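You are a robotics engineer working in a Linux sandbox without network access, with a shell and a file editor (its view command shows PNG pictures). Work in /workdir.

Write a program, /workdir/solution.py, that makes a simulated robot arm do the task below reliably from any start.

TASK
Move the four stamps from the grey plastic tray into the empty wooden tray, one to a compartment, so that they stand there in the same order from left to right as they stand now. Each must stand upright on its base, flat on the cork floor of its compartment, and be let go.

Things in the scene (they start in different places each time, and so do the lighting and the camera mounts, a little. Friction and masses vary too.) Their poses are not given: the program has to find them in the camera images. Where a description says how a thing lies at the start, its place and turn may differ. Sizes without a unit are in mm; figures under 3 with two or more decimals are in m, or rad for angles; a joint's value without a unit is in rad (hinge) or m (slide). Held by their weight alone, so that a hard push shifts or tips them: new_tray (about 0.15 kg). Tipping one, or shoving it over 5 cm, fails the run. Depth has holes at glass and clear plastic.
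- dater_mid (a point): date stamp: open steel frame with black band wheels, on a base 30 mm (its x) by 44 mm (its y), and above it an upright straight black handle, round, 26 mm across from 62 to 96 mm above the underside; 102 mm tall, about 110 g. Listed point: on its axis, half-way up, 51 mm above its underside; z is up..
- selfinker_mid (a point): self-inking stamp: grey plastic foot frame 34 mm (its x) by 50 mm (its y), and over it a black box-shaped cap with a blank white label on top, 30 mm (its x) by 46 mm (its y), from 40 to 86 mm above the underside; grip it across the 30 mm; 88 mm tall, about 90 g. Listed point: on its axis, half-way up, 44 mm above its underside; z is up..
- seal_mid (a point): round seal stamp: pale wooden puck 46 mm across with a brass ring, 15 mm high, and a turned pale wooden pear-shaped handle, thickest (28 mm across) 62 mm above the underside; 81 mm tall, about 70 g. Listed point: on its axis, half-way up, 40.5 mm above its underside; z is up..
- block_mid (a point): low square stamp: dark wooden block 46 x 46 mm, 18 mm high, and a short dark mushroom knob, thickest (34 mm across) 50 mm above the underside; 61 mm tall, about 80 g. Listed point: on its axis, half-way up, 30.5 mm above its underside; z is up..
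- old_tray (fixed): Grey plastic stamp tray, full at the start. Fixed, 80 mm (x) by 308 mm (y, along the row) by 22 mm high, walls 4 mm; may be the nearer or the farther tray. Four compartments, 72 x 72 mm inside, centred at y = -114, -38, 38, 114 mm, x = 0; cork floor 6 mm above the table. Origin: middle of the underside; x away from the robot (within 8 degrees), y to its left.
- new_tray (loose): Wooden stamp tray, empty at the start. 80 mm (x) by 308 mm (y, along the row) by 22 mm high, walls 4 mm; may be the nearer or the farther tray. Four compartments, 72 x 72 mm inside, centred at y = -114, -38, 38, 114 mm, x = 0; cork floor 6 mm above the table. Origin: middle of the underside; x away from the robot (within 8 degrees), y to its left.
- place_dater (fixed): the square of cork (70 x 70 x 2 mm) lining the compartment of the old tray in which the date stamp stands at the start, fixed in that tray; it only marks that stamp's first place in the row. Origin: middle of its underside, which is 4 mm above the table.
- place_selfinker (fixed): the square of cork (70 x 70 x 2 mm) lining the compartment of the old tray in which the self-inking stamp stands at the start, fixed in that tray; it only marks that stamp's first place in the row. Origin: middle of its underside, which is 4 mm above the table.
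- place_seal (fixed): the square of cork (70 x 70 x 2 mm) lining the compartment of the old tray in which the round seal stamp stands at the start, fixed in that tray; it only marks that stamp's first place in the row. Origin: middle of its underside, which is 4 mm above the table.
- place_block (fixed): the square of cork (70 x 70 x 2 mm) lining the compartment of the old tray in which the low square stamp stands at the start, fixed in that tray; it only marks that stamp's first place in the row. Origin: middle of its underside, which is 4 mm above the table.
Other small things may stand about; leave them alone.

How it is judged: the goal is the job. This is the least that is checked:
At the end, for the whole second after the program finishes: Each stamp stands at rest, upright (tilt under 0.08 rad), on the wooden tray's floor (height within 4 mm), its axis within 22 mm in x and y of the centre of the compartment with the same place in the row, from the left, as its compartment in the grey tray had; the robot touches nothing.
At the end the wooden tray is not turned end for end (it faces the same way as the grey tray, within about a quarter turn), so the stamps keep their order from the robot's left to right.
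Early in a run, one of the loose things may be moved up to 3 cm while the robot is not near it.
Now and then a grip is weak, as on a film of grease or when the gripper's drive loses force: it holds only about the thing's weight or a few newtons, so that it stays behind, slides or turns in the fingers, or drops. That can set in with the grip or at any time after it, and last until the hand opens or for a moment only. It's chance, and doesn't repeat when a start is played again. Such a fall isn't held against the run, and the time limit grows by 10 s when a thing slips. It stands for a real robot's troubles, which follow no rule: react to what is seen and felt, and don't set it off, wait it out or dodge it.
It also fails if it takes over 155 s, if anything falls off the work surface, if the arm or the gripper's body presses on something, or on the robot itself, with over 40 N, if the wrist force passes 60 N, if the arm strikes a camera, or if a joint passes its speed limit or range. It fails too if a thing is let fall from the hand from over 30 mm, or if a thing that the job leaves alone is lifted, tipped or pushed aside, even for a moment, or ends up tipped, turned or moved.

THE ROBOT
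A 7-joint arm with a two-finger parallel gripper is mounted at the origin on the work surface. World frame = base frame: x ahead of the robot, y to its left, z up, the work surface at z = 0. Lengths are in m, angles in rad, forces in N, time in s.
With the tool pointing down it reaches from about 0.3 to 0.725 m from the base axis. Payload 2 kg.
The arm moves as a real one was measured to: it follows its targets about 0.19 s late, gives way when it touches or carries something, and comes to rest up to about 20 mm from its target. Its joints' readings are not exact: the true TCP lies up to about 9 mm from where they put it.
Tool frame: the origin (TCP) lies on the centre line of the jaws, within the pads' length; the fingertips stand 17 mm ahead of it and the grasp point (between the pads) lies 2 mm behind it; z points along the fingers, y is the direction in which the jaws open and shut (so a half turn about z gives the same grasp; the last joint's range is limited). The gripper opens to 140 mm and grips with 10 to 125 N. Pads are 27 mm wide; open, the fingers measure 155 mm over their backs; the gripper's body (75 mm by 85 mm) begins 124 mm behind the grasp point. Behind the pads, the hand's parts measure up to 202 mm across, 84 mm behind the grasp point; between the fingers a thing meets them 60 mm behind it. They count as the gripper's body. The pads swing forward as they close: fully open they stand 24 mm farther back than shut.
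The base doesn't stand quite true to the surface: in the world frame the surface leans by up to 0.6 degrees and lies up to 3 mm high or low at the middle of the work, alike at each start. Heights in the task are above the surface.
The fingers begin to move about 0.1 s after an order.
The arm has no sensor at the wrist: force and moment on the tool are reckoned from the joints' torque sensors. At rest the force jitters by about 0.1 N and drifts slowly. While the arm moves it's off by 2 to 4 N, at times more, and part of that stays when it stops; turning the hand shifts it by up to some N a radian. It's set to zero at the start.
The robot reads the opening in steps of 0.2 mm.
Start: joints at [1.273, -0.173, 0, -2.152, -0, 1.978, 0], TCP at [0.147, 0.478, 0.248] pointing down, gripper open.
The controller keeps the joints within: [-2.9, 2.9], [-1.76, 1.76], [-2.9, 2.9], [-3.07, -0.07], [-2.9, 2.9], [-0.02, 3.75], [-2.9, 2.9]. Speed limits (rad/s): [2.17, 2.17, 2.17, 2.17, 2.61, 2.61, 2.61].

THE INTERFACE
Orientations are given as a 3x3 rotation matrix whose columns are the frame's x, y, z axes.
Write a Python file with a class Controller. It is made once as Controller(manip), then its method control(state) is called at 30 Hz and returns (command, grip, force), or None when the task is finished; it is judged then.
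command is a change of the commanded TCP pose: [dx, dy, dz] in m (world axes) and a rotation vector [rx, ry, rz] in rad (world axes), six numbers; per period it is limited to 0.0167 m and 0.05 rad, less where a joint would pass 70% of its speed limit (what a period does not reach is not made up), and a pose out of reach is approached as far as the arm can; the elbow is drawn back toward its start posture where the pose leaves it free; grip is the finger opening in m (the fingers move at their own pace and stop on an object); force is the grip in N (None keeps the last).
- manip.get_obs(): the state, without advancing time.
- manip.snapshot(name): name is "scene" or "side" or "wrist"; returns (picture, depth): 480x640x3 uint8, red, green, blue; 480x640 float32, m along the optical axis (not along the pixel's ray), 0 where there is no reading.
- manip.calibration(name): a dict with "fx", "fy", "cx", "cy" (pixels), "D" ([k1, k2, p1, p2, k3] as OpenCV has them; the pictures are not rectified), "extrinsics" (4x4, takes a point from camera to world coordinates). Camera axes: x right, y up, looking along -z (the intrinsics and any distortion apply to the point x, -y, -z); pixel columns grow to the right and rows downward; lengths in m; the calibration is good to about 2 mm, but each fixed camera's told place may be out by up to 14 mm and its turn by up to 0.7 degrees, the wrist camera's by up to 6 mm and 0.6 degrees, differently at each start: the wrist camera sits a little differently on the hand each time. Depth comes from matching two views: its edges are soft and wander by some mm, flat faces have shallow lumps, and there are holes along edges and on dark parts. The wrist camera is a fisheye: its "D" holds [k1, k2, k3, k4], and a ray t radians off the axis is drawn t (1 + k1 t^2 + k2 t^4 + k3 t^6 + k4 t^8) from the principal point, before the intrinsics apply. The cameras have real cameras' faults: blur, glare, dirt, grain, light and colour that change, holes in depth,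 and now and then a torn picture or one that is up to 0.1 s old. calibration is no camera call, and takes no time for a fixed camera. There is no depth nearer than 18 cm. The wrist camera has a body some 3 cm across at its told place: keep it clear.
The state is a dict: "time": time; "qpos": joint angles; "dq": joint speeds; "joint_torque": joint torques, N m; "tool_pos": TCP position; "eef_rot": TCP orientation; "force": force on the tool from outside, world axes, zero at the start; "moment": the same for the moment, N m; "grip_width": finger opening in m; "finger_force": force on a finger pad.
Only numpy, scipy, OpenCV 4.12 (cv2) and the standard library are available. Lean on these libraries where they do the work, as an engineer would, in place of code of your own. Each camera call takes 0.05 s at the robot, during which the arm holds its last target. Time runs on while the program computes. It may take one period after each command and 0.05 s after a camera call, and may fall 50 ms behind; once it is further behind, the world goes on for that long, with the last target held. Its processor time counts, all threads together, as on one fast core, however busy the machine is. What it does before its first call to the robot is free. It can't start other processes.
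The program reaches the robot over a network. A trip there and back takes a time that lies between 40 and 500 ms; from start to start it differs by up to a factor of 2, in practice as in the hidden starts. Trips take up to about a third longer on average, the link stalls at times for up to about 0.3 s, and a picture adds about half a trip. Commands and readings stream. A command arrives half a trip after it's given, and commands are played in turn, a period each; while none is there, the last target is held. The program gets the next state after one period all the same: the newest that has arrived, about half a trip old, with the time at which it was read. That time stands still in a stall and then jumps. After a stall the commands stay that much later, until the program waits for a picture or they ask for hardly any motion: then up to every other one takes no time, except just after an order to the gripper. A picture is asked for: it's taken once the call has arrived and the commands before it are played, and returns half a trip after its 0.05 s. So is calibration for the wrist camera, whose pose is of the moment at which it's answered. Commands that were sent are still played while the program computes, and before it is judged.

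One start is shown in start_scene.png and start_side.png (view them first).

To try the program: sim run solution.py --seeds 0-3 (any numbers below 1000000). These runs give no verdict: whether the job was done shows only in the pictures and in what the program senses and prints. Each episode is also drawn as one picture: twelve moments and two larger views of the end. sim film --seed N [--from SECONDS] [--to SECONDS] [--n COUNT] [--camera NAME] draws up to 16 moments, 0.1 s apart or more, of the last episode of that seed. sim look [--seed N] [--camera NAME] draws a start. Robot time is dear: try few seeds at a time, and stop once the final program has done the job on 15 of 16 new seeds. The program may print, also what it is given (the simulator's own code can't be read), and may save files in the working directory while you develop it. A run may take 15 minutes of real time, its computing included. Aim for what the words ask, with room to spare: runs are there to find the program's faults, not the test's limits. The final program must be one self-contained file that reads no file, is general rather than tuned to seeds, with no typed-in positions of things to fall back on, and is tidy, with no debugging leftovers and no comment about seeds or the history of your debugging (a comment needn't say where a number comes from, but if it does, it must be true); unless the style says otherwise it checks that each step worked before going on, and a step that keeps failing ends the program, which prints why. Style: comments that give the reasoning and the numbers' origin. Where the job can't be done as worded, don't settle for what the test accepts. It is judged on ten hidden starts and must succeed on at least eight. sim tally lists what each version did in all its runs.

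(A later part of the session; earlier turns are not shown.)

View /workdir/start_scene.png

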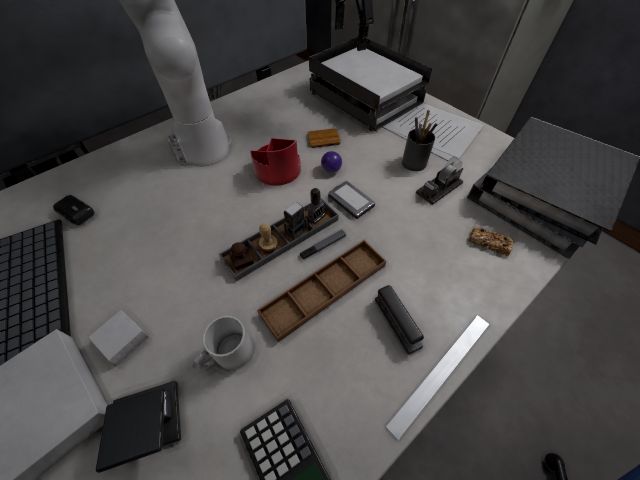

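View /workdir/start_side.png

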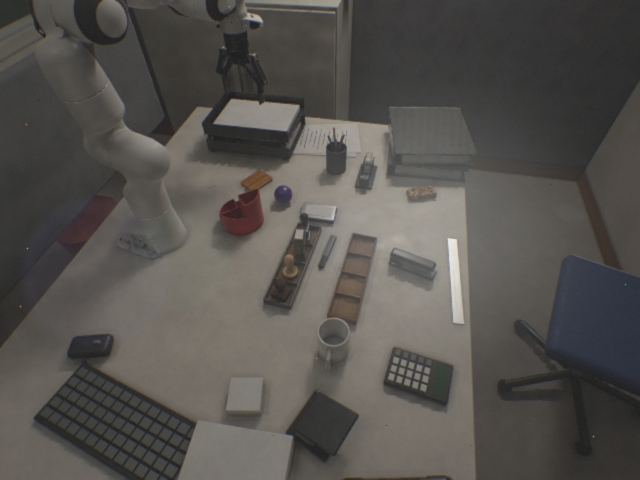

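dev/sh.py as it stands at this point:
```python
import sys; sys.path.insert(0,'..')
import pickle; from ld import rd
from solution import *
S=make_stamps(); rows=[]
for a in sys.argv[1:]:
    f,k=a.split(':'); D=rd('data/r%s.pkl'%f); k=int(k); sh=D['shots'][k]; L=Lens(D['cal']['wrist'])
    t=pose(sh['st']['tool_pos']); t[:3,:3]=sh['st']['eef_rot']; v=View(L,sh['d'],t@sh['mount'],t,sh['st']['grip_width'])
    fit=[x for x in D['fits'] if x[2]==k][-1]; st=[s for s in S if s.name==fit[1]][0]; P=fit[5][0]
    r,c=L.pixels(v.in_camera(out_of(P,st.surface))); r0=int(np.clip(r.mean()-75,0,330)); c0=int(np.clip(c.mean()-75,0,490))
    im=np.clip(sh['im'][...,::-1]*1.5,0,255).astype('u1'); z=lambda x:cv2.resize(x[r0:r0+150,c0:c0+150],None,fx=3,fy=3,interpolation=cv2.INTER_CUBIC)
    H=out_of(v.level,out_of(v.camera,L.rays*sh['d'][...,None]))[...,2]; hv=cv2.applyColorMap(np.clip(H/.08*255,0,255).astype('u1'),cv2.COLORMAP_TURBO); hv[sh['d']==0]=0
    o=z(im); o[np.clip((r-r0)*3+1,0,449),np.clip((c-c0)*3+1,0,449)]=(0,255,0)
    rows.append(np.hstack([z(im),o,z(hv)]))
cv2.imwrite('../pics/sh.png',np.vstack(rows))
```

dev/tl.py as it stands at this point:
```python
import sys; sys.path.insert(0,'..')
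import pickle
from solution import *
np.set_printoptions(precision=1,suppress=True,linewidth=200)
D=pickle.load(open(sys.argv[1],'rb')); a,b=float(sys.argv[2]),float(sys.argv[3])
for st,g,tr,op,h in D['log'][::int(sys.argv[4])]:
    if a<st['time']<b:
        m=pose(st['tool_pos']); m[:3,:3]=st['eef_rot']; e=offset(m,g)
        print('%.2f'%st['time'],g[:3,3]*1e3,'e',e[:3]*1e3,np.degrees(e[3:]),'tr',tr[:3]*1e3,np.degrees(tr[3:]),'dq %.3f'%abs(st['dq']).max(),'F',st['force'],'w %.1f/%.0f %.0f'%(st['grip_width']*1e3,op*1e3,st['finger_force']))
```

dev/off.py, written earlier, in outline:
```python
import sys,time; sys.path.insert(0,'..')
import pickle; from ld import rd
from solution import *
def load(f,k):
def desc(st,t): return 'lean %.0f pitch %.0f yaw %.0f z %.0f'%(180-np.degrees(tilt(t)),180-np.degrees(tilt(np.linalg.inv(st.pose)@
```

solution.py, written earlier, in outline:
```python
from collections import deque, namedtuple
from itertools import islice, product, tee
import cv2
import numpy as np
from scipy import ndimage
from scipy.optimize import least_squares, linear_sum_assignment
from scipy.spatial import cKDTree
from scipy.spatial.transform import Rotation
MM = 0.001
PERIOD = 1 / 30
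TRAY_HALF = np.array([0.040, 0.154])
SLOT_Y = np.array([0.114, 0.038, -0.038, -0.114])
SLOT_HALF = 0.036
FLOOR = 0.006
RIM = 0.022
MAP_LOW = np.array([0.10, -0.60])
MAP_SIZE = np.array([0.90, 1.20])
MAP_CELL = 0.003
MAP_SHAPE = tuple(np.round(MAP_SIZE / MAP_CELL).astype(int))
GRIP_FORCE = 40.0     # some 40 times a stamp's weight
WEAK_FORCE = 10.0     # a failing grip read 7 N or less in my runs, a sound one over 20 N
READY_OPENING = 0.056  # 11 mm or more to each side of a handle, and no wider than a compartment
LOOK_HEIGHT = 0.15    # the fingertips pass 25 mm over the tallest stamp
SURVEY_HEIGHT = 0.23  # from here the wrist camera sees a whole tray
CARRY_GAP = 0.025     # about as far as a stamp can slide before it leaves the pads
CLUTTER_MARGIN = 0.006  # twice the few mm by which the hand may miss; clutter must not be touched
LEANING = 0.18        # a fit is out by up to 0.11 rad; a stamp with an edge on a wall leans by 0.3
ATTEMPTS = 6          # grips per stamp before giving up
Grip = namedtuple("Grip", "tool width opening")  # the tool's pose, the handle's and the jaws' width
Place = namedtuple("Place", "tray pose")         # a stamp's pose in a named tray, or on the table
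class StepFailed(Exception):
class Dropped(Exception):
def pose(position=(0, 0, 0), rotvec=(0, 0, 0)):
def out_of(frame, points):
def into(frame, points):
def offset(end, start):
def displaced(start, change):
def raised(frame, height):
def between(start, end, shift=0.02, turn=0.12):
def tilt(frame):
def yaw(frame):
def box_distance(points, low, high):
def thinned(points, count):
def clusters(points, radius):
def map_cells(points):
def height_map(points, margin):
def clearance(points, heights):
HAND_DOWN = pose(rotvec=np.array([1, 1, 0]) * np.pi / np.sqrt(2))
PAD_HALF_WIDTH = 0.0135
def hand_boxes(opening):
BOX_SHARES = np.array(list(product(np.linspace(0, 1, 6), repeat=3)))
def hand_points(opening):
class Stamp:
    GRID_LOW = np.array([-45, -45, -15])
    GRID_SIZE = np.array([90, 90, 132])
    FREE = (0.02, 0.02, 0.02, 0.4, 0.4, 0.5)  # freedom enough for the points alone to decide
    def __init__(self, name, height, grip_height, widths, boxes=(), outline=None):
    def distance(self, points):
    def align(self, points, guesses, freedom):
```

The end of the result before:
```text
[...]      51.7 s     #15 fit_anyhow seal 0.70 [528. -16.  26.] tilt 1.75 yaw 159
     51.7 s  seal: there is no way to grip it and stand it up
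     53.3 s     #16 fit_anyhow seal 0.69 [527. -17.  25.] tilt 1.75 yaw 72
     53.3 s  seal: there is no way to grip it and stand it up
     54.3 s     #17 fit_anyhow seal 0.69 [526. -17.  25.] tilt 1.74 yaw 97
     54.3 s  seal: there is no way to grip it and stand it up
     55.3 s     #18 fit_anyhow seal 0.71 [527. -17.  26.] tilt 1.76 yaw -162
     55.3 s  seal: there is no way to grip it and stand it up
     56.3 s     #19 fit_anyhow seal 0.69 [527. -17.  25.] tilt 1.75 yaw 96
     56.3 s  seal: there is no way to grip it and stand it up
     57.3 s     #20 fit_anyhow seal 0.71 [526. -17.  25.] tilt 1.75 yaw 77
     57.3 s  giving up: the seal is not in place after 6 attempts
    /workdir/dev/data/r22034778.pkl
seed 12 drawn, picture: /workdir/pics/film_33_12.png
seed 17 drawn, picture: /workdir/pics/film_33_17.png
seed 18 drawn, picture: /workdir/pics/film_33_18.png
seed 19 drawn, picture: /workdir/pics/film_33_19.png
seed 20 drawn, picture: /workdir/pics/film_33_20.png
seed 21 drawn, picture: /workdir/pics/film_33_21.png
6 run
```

```bash
cd /workdir/dev; export OMP_NUM_THREADS=1 OPENBLAS_NUM_THREADS=1; python3 sh.py 22023657:17 22021074:11 22034778:16 22032775:13;  python3 tl.py data/r22032775.pkl 59.5 62 5; python3 - <<'E'
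from off import *
D=rd('data/r22032775.pkl')
for x in D['fits']:
    if x[2]>=11: print(x[0],x[2],x[5][1],x[5][0][:3,3]*1e3,x[5][0][:3,2],x[5][0][:3,0])
for k in (13,14): s=D['shots'][k]; print(slot_pose(s['new'],1)[:3,3]*1e3,s['st']['eef_rot'][:,2],s['st']['tool_pos'])
E
cd ..; sim film --seed 20 --from 58 --to 62 --n 4 --camera side
```

View /workdir/pics/sh.png

View /workdir/pics/film_33_20.png

```text
59.55 [483.5  43.5 110.5] e [-8.7 18.4 14.7] [-0.1  0.  -0.3] tr [0. 0. 0.] [0. 0. 0.] dq 0.084 F [-3.1 -0.4 -2.6] w 44.5/0 40
59.70 [483.7  43.2 110.1] e [-6.2 14.6 10.9] [ 0.3 -0.1 -0.3] tr [0. 0. 0.] [0. 0. 0.] dq 0.208 F [-2.2  1.1 -1.7] w 44.5/0 40
59.88 [483.7  43.2 110.1] e [-0.5  1.5  2.6] [ 0.4 -0.2 -0.4] tr [0. 0. 0.] [0. 0. 0.] dq 0.140 F [-0.3 -0.3 -1.7] w 44.5/0 40
60.05 [483.7  43.2 110.1] e [-0.7 -2.8 -1.4] [ 0.3  0.1 -0.5] tr [0. 0. 0.] [0. 0. 0.] dq 0.041 F [-0.2  0.9 -1.6] w 44.5/0 40
60.22 [483.7  43.2 110.1] e [-0.7 -0.4 -0.8] [ 0.2  0.1 -0.1] tr [0. 0. 0.] [0. 0. 0.] dq 0.083 F [-0.4  0.7 -2.1] w 44.5/0 40
60.38 [483.7  43.2 110.1] e [-0.2  0.8 -0. ] [0.  0.1 0.1] tr [0. 0. 0.] [0. 0. 0.] dq 0.064 F [-0.7  0.3 -2.6] w 44.5/0 40
60.55 [483.7  43.2 104.8] e [0.3 0.5 5.7] [0.  0.  0.2] tr [0. 0. 0.] [0. 0. 0.] dq 0.065 F [-0.8  0.2 -3.1] w 44.5/0 40
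60.72 [483.7  43.2  98.1] e [ 0.6  0.2 12.6] [0.  0.  0.1] tr [0. 0. 0.] [0. 0. 0.] dq 0.059 F [-0.6  0.1 -3.2] w 44.5/0 40
60.88 [483.7  43.2  93. ] e [ 0.8  0.6 15.9] [0.1 0.  0.1] tr [0. 0. 0.] [0. 0. 0.] dq 0.082 F [-0.5  0.1 -1.9] w 44.5/0 40
61.02 [483.7  43.2  90. ] e [ 0.6  0.7 14.4] [0.2 0.1 0.2] tr [0. 0. 0.] [0. 0. 0.] dq 0.082 F [-0.4  0.8 -1.6] w 44.5/0 40
61.20 [483.7  43.2  98.9] e [0.7 0.4 3.2] [-0.1 -0.1  0.1] tr [0. 0. 0.] [0. 0. 0.] dq 0.063 F [-1.4  1.2  2.7] w 44.5/0 41
61.38 [483.7  43.2  98.9] e [0.8 0.4 3. ] [-0.4 -0.3  0.2] tr [0. 0. 0.] [0. 0. 0.] dq 0.058 F [-1.8  1.4  4.3] w 44.5/0 41
61.55 [483.7  43.2 101.3] e [0.8 0.2 0.8] [-0.4 -0.3  0.1] tr [0. 0. 0.] [0. 0. 0.] dq 0.017 F [-0.7  0.9 -0.3] w 44.5/0 40
61.72 [483.7  43.2 118.3] e [  1.   -0.2 -16.1] [-0.4 -0.2  0.2] tr [0. 0. 0.] [0. 0. 0.] dq 0.036 F [-0.8  0.8 -0.4] w 44.5/0 40
61.88 [483.7  43.2 126.6] e [  0.7  -0.4 -24.2] [-0.4 -0.1  0.1] tr [0. 0. 0.] [0. 0. 0.] dq 0.056 F [-0.8  0.5 -2.3] w 44.5/0 40
fit_standing 11 0.699272275402356 [513.87   4.96  10.8 ] [ 0.33 -0.02  0.94] [ 0.9   0.3  -0.31]
fit_anyhow 11 0.8237922642715605 [584.18  20.05  15.1 ] [-0.92 -0.22  0.33] [0.33 0.04 0.94]
fit_held 12 0.9205773885854969 [587.42  23.86  69.44] [-0.92 -0.22  0.33] [0.33 0.04 0.94]
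fit_held 13 0.9150507714351562 [470.33  59.14  43.22] [0. 0. 1.] [-0.14  0.99 -0.  ]
fit_held 14 0.9282646265366798 [481.88  40.69  48.34] [0. 0. 1.] [-0.15  0.99 -0.  ]
fit_held 15 0.885155597687195 [480.63  39.78  47.21] [0. 0. 1.] [-0.15  0.99 -0.  ]
[471.71  58.83   6.  ] [ 0.12 -0.87 -0.48] [0.47 0.06 0.13]
[479.91  40.18   6.  ] [ 0.13 -0.87 -0.48] [0.48 0.04 0.13]
picture: /workdir/pics/part_0_20.png
```

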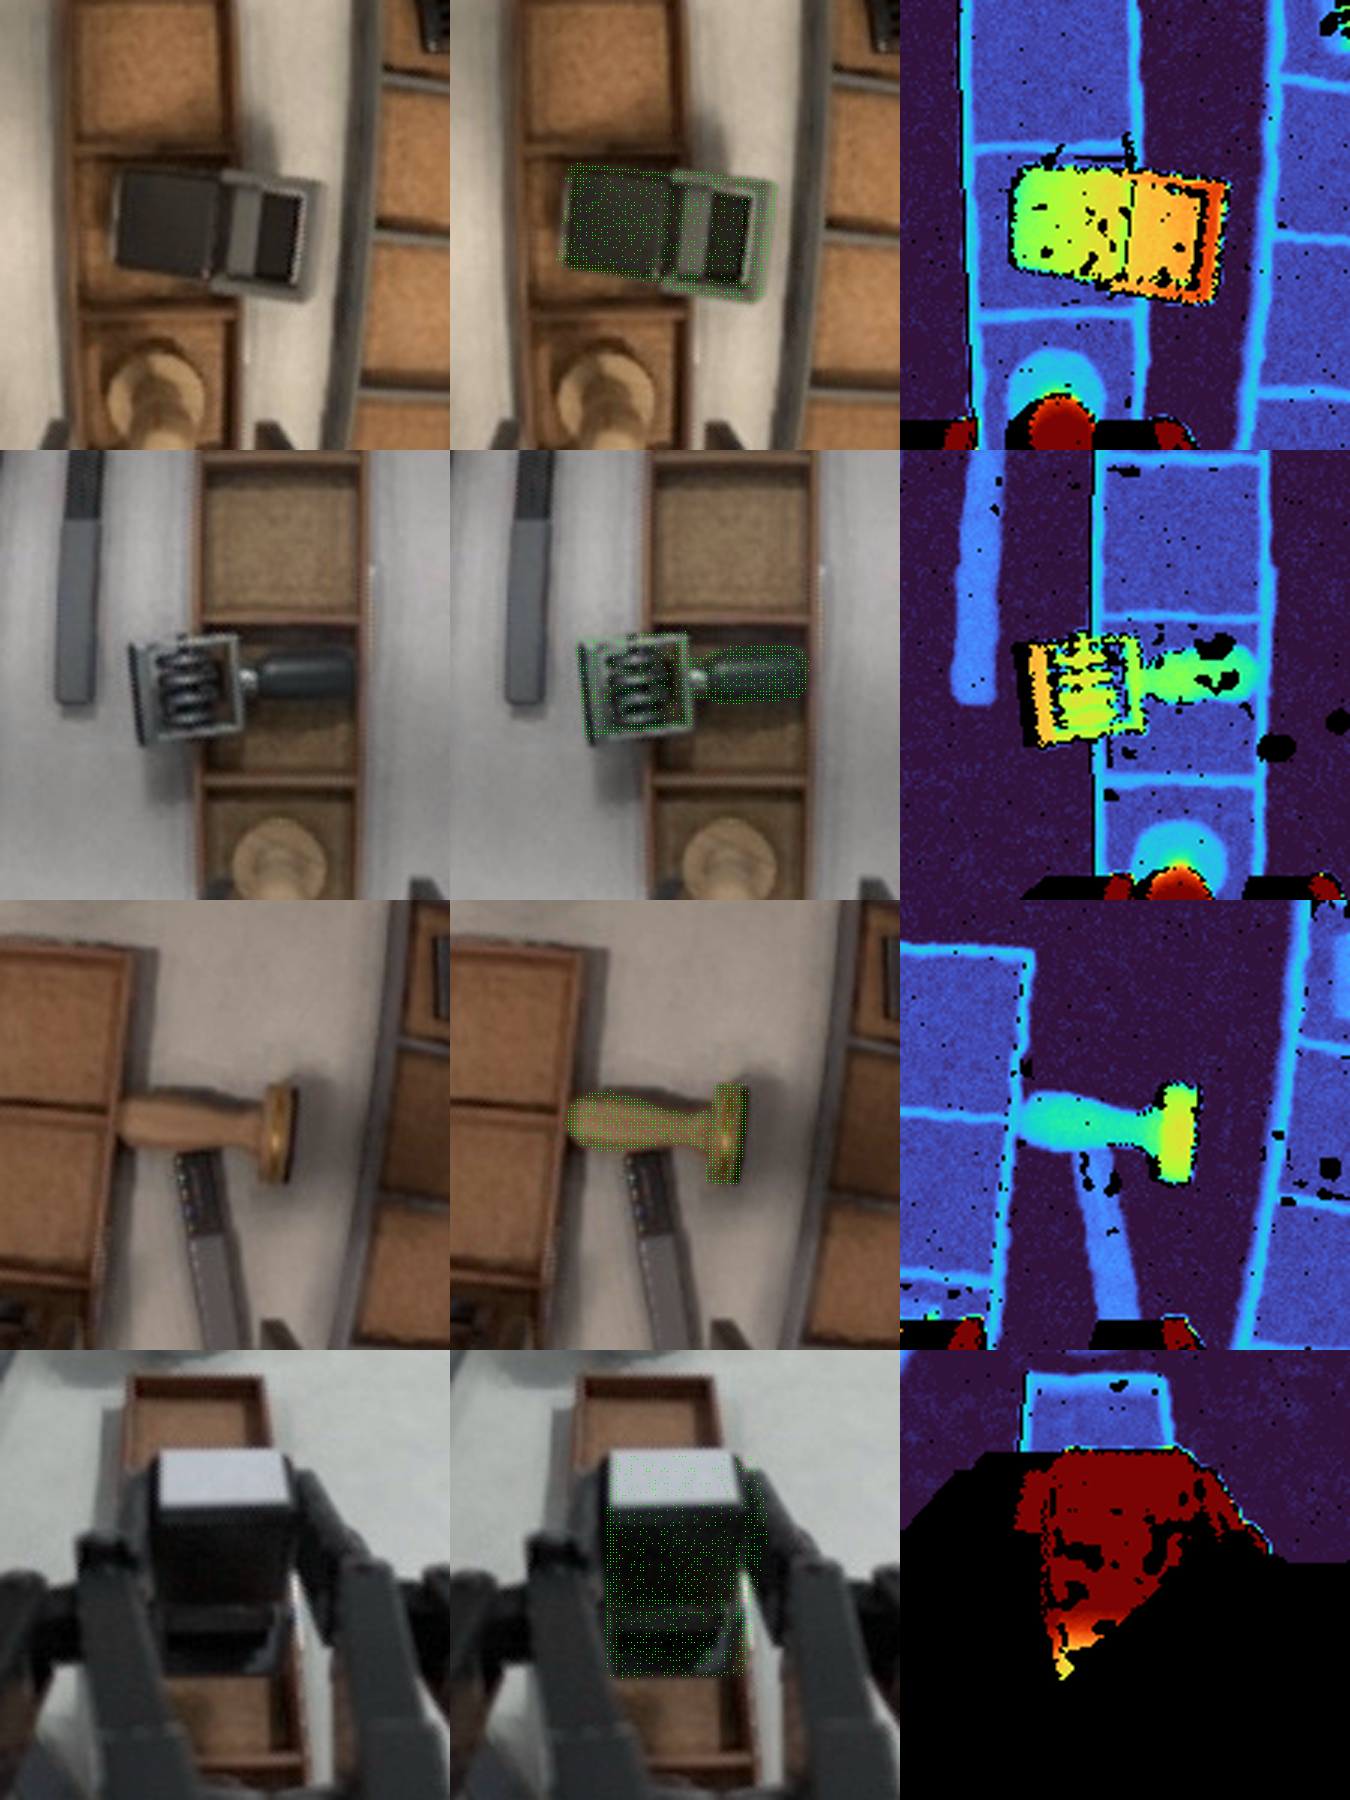

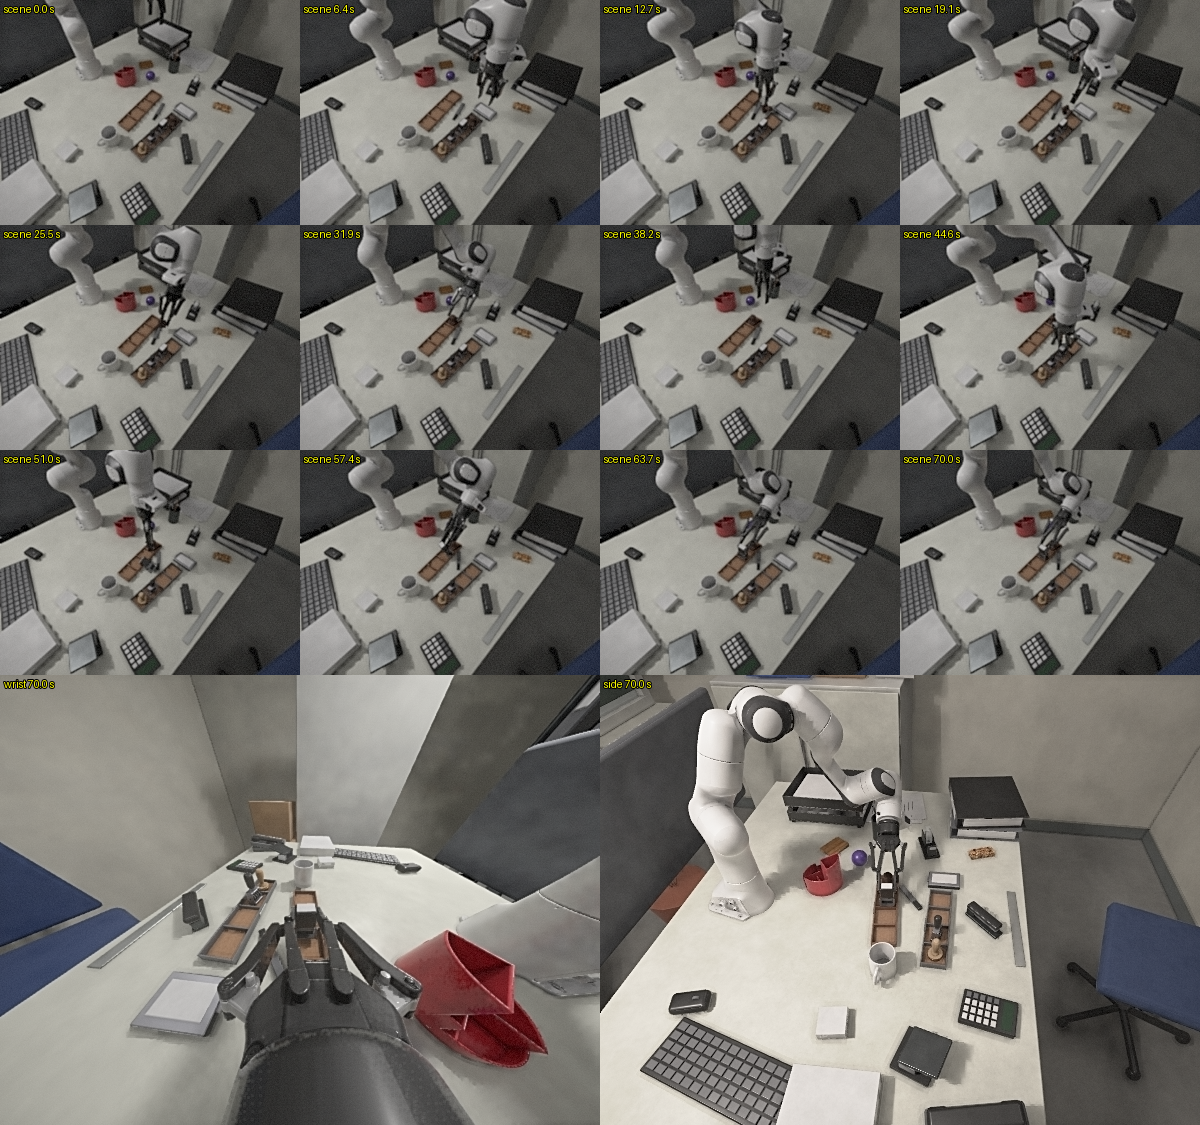

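```bash
cd /workdir/dev; export OMP_NUM_THREADS=1 OPENBLAS_NUM_THREADS=1; python3 - <<'E'
from off import *
import solution
o=solution.search_tray; sc=[]
def s(*a): r=o(*a); sc.append(r[1]); return r
solution.search_tray=s; ims=[]
for k in (11,12,13,14):
    sc.clear(); D,v,st=load('22032775',k); print(k,np.array(sc),slot_pose(C.new_tray,1)[:2,3]*1e3,np.degrees(yaw(C.new_tray)),v.plane*1e3)
    im=np.zeros((400,500,3),'u1'); P=v.points; P=P[np.argsort(P[:,2])]; f=lambda P:(np.clip((.7-P[:,0])*1e3,0,399).astype(int),np.clip((.25-P[:,1])*1e3,0,499).astype(int))
    im[f(P)]=cv2.applyColorMap(np.clip(P[:,2]/.04*255+20,0,255).astype('u1'),cv2.COLORMAP_TURBO)[:,0]
    im=cv2.dilate(im,np.ones((2,2))); im[f(out_of(C.new_tray,TRAY_RIM[::3]))]=255; ims.append(cv2.resize(im,None,fx=1.6,fy=1.6,interpolation=0))
cv2.imwrite('../pics/st.png',np.vstack([np.hstack(ims[:2]),np.hstack(ims[2:])]))
E
```

View /workdir/pics/st.png

```text
11 [1.47 1.5 ] [473.63  56.53] 7.850022035217636 [14.48  4.67  0.99]
12 [0.17 1.57] [471.64  58.92] 7.861801612472293 [12.89 -2.27  0.85]
13 [0.86 0.32] [479.9   40.21] 8.310373561975895 [18.01  9.06  0.82]
14 [0.66 0.2 ] [479.91  40.18] 8.314375050734341 [15.69  7.97  1.21]
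```

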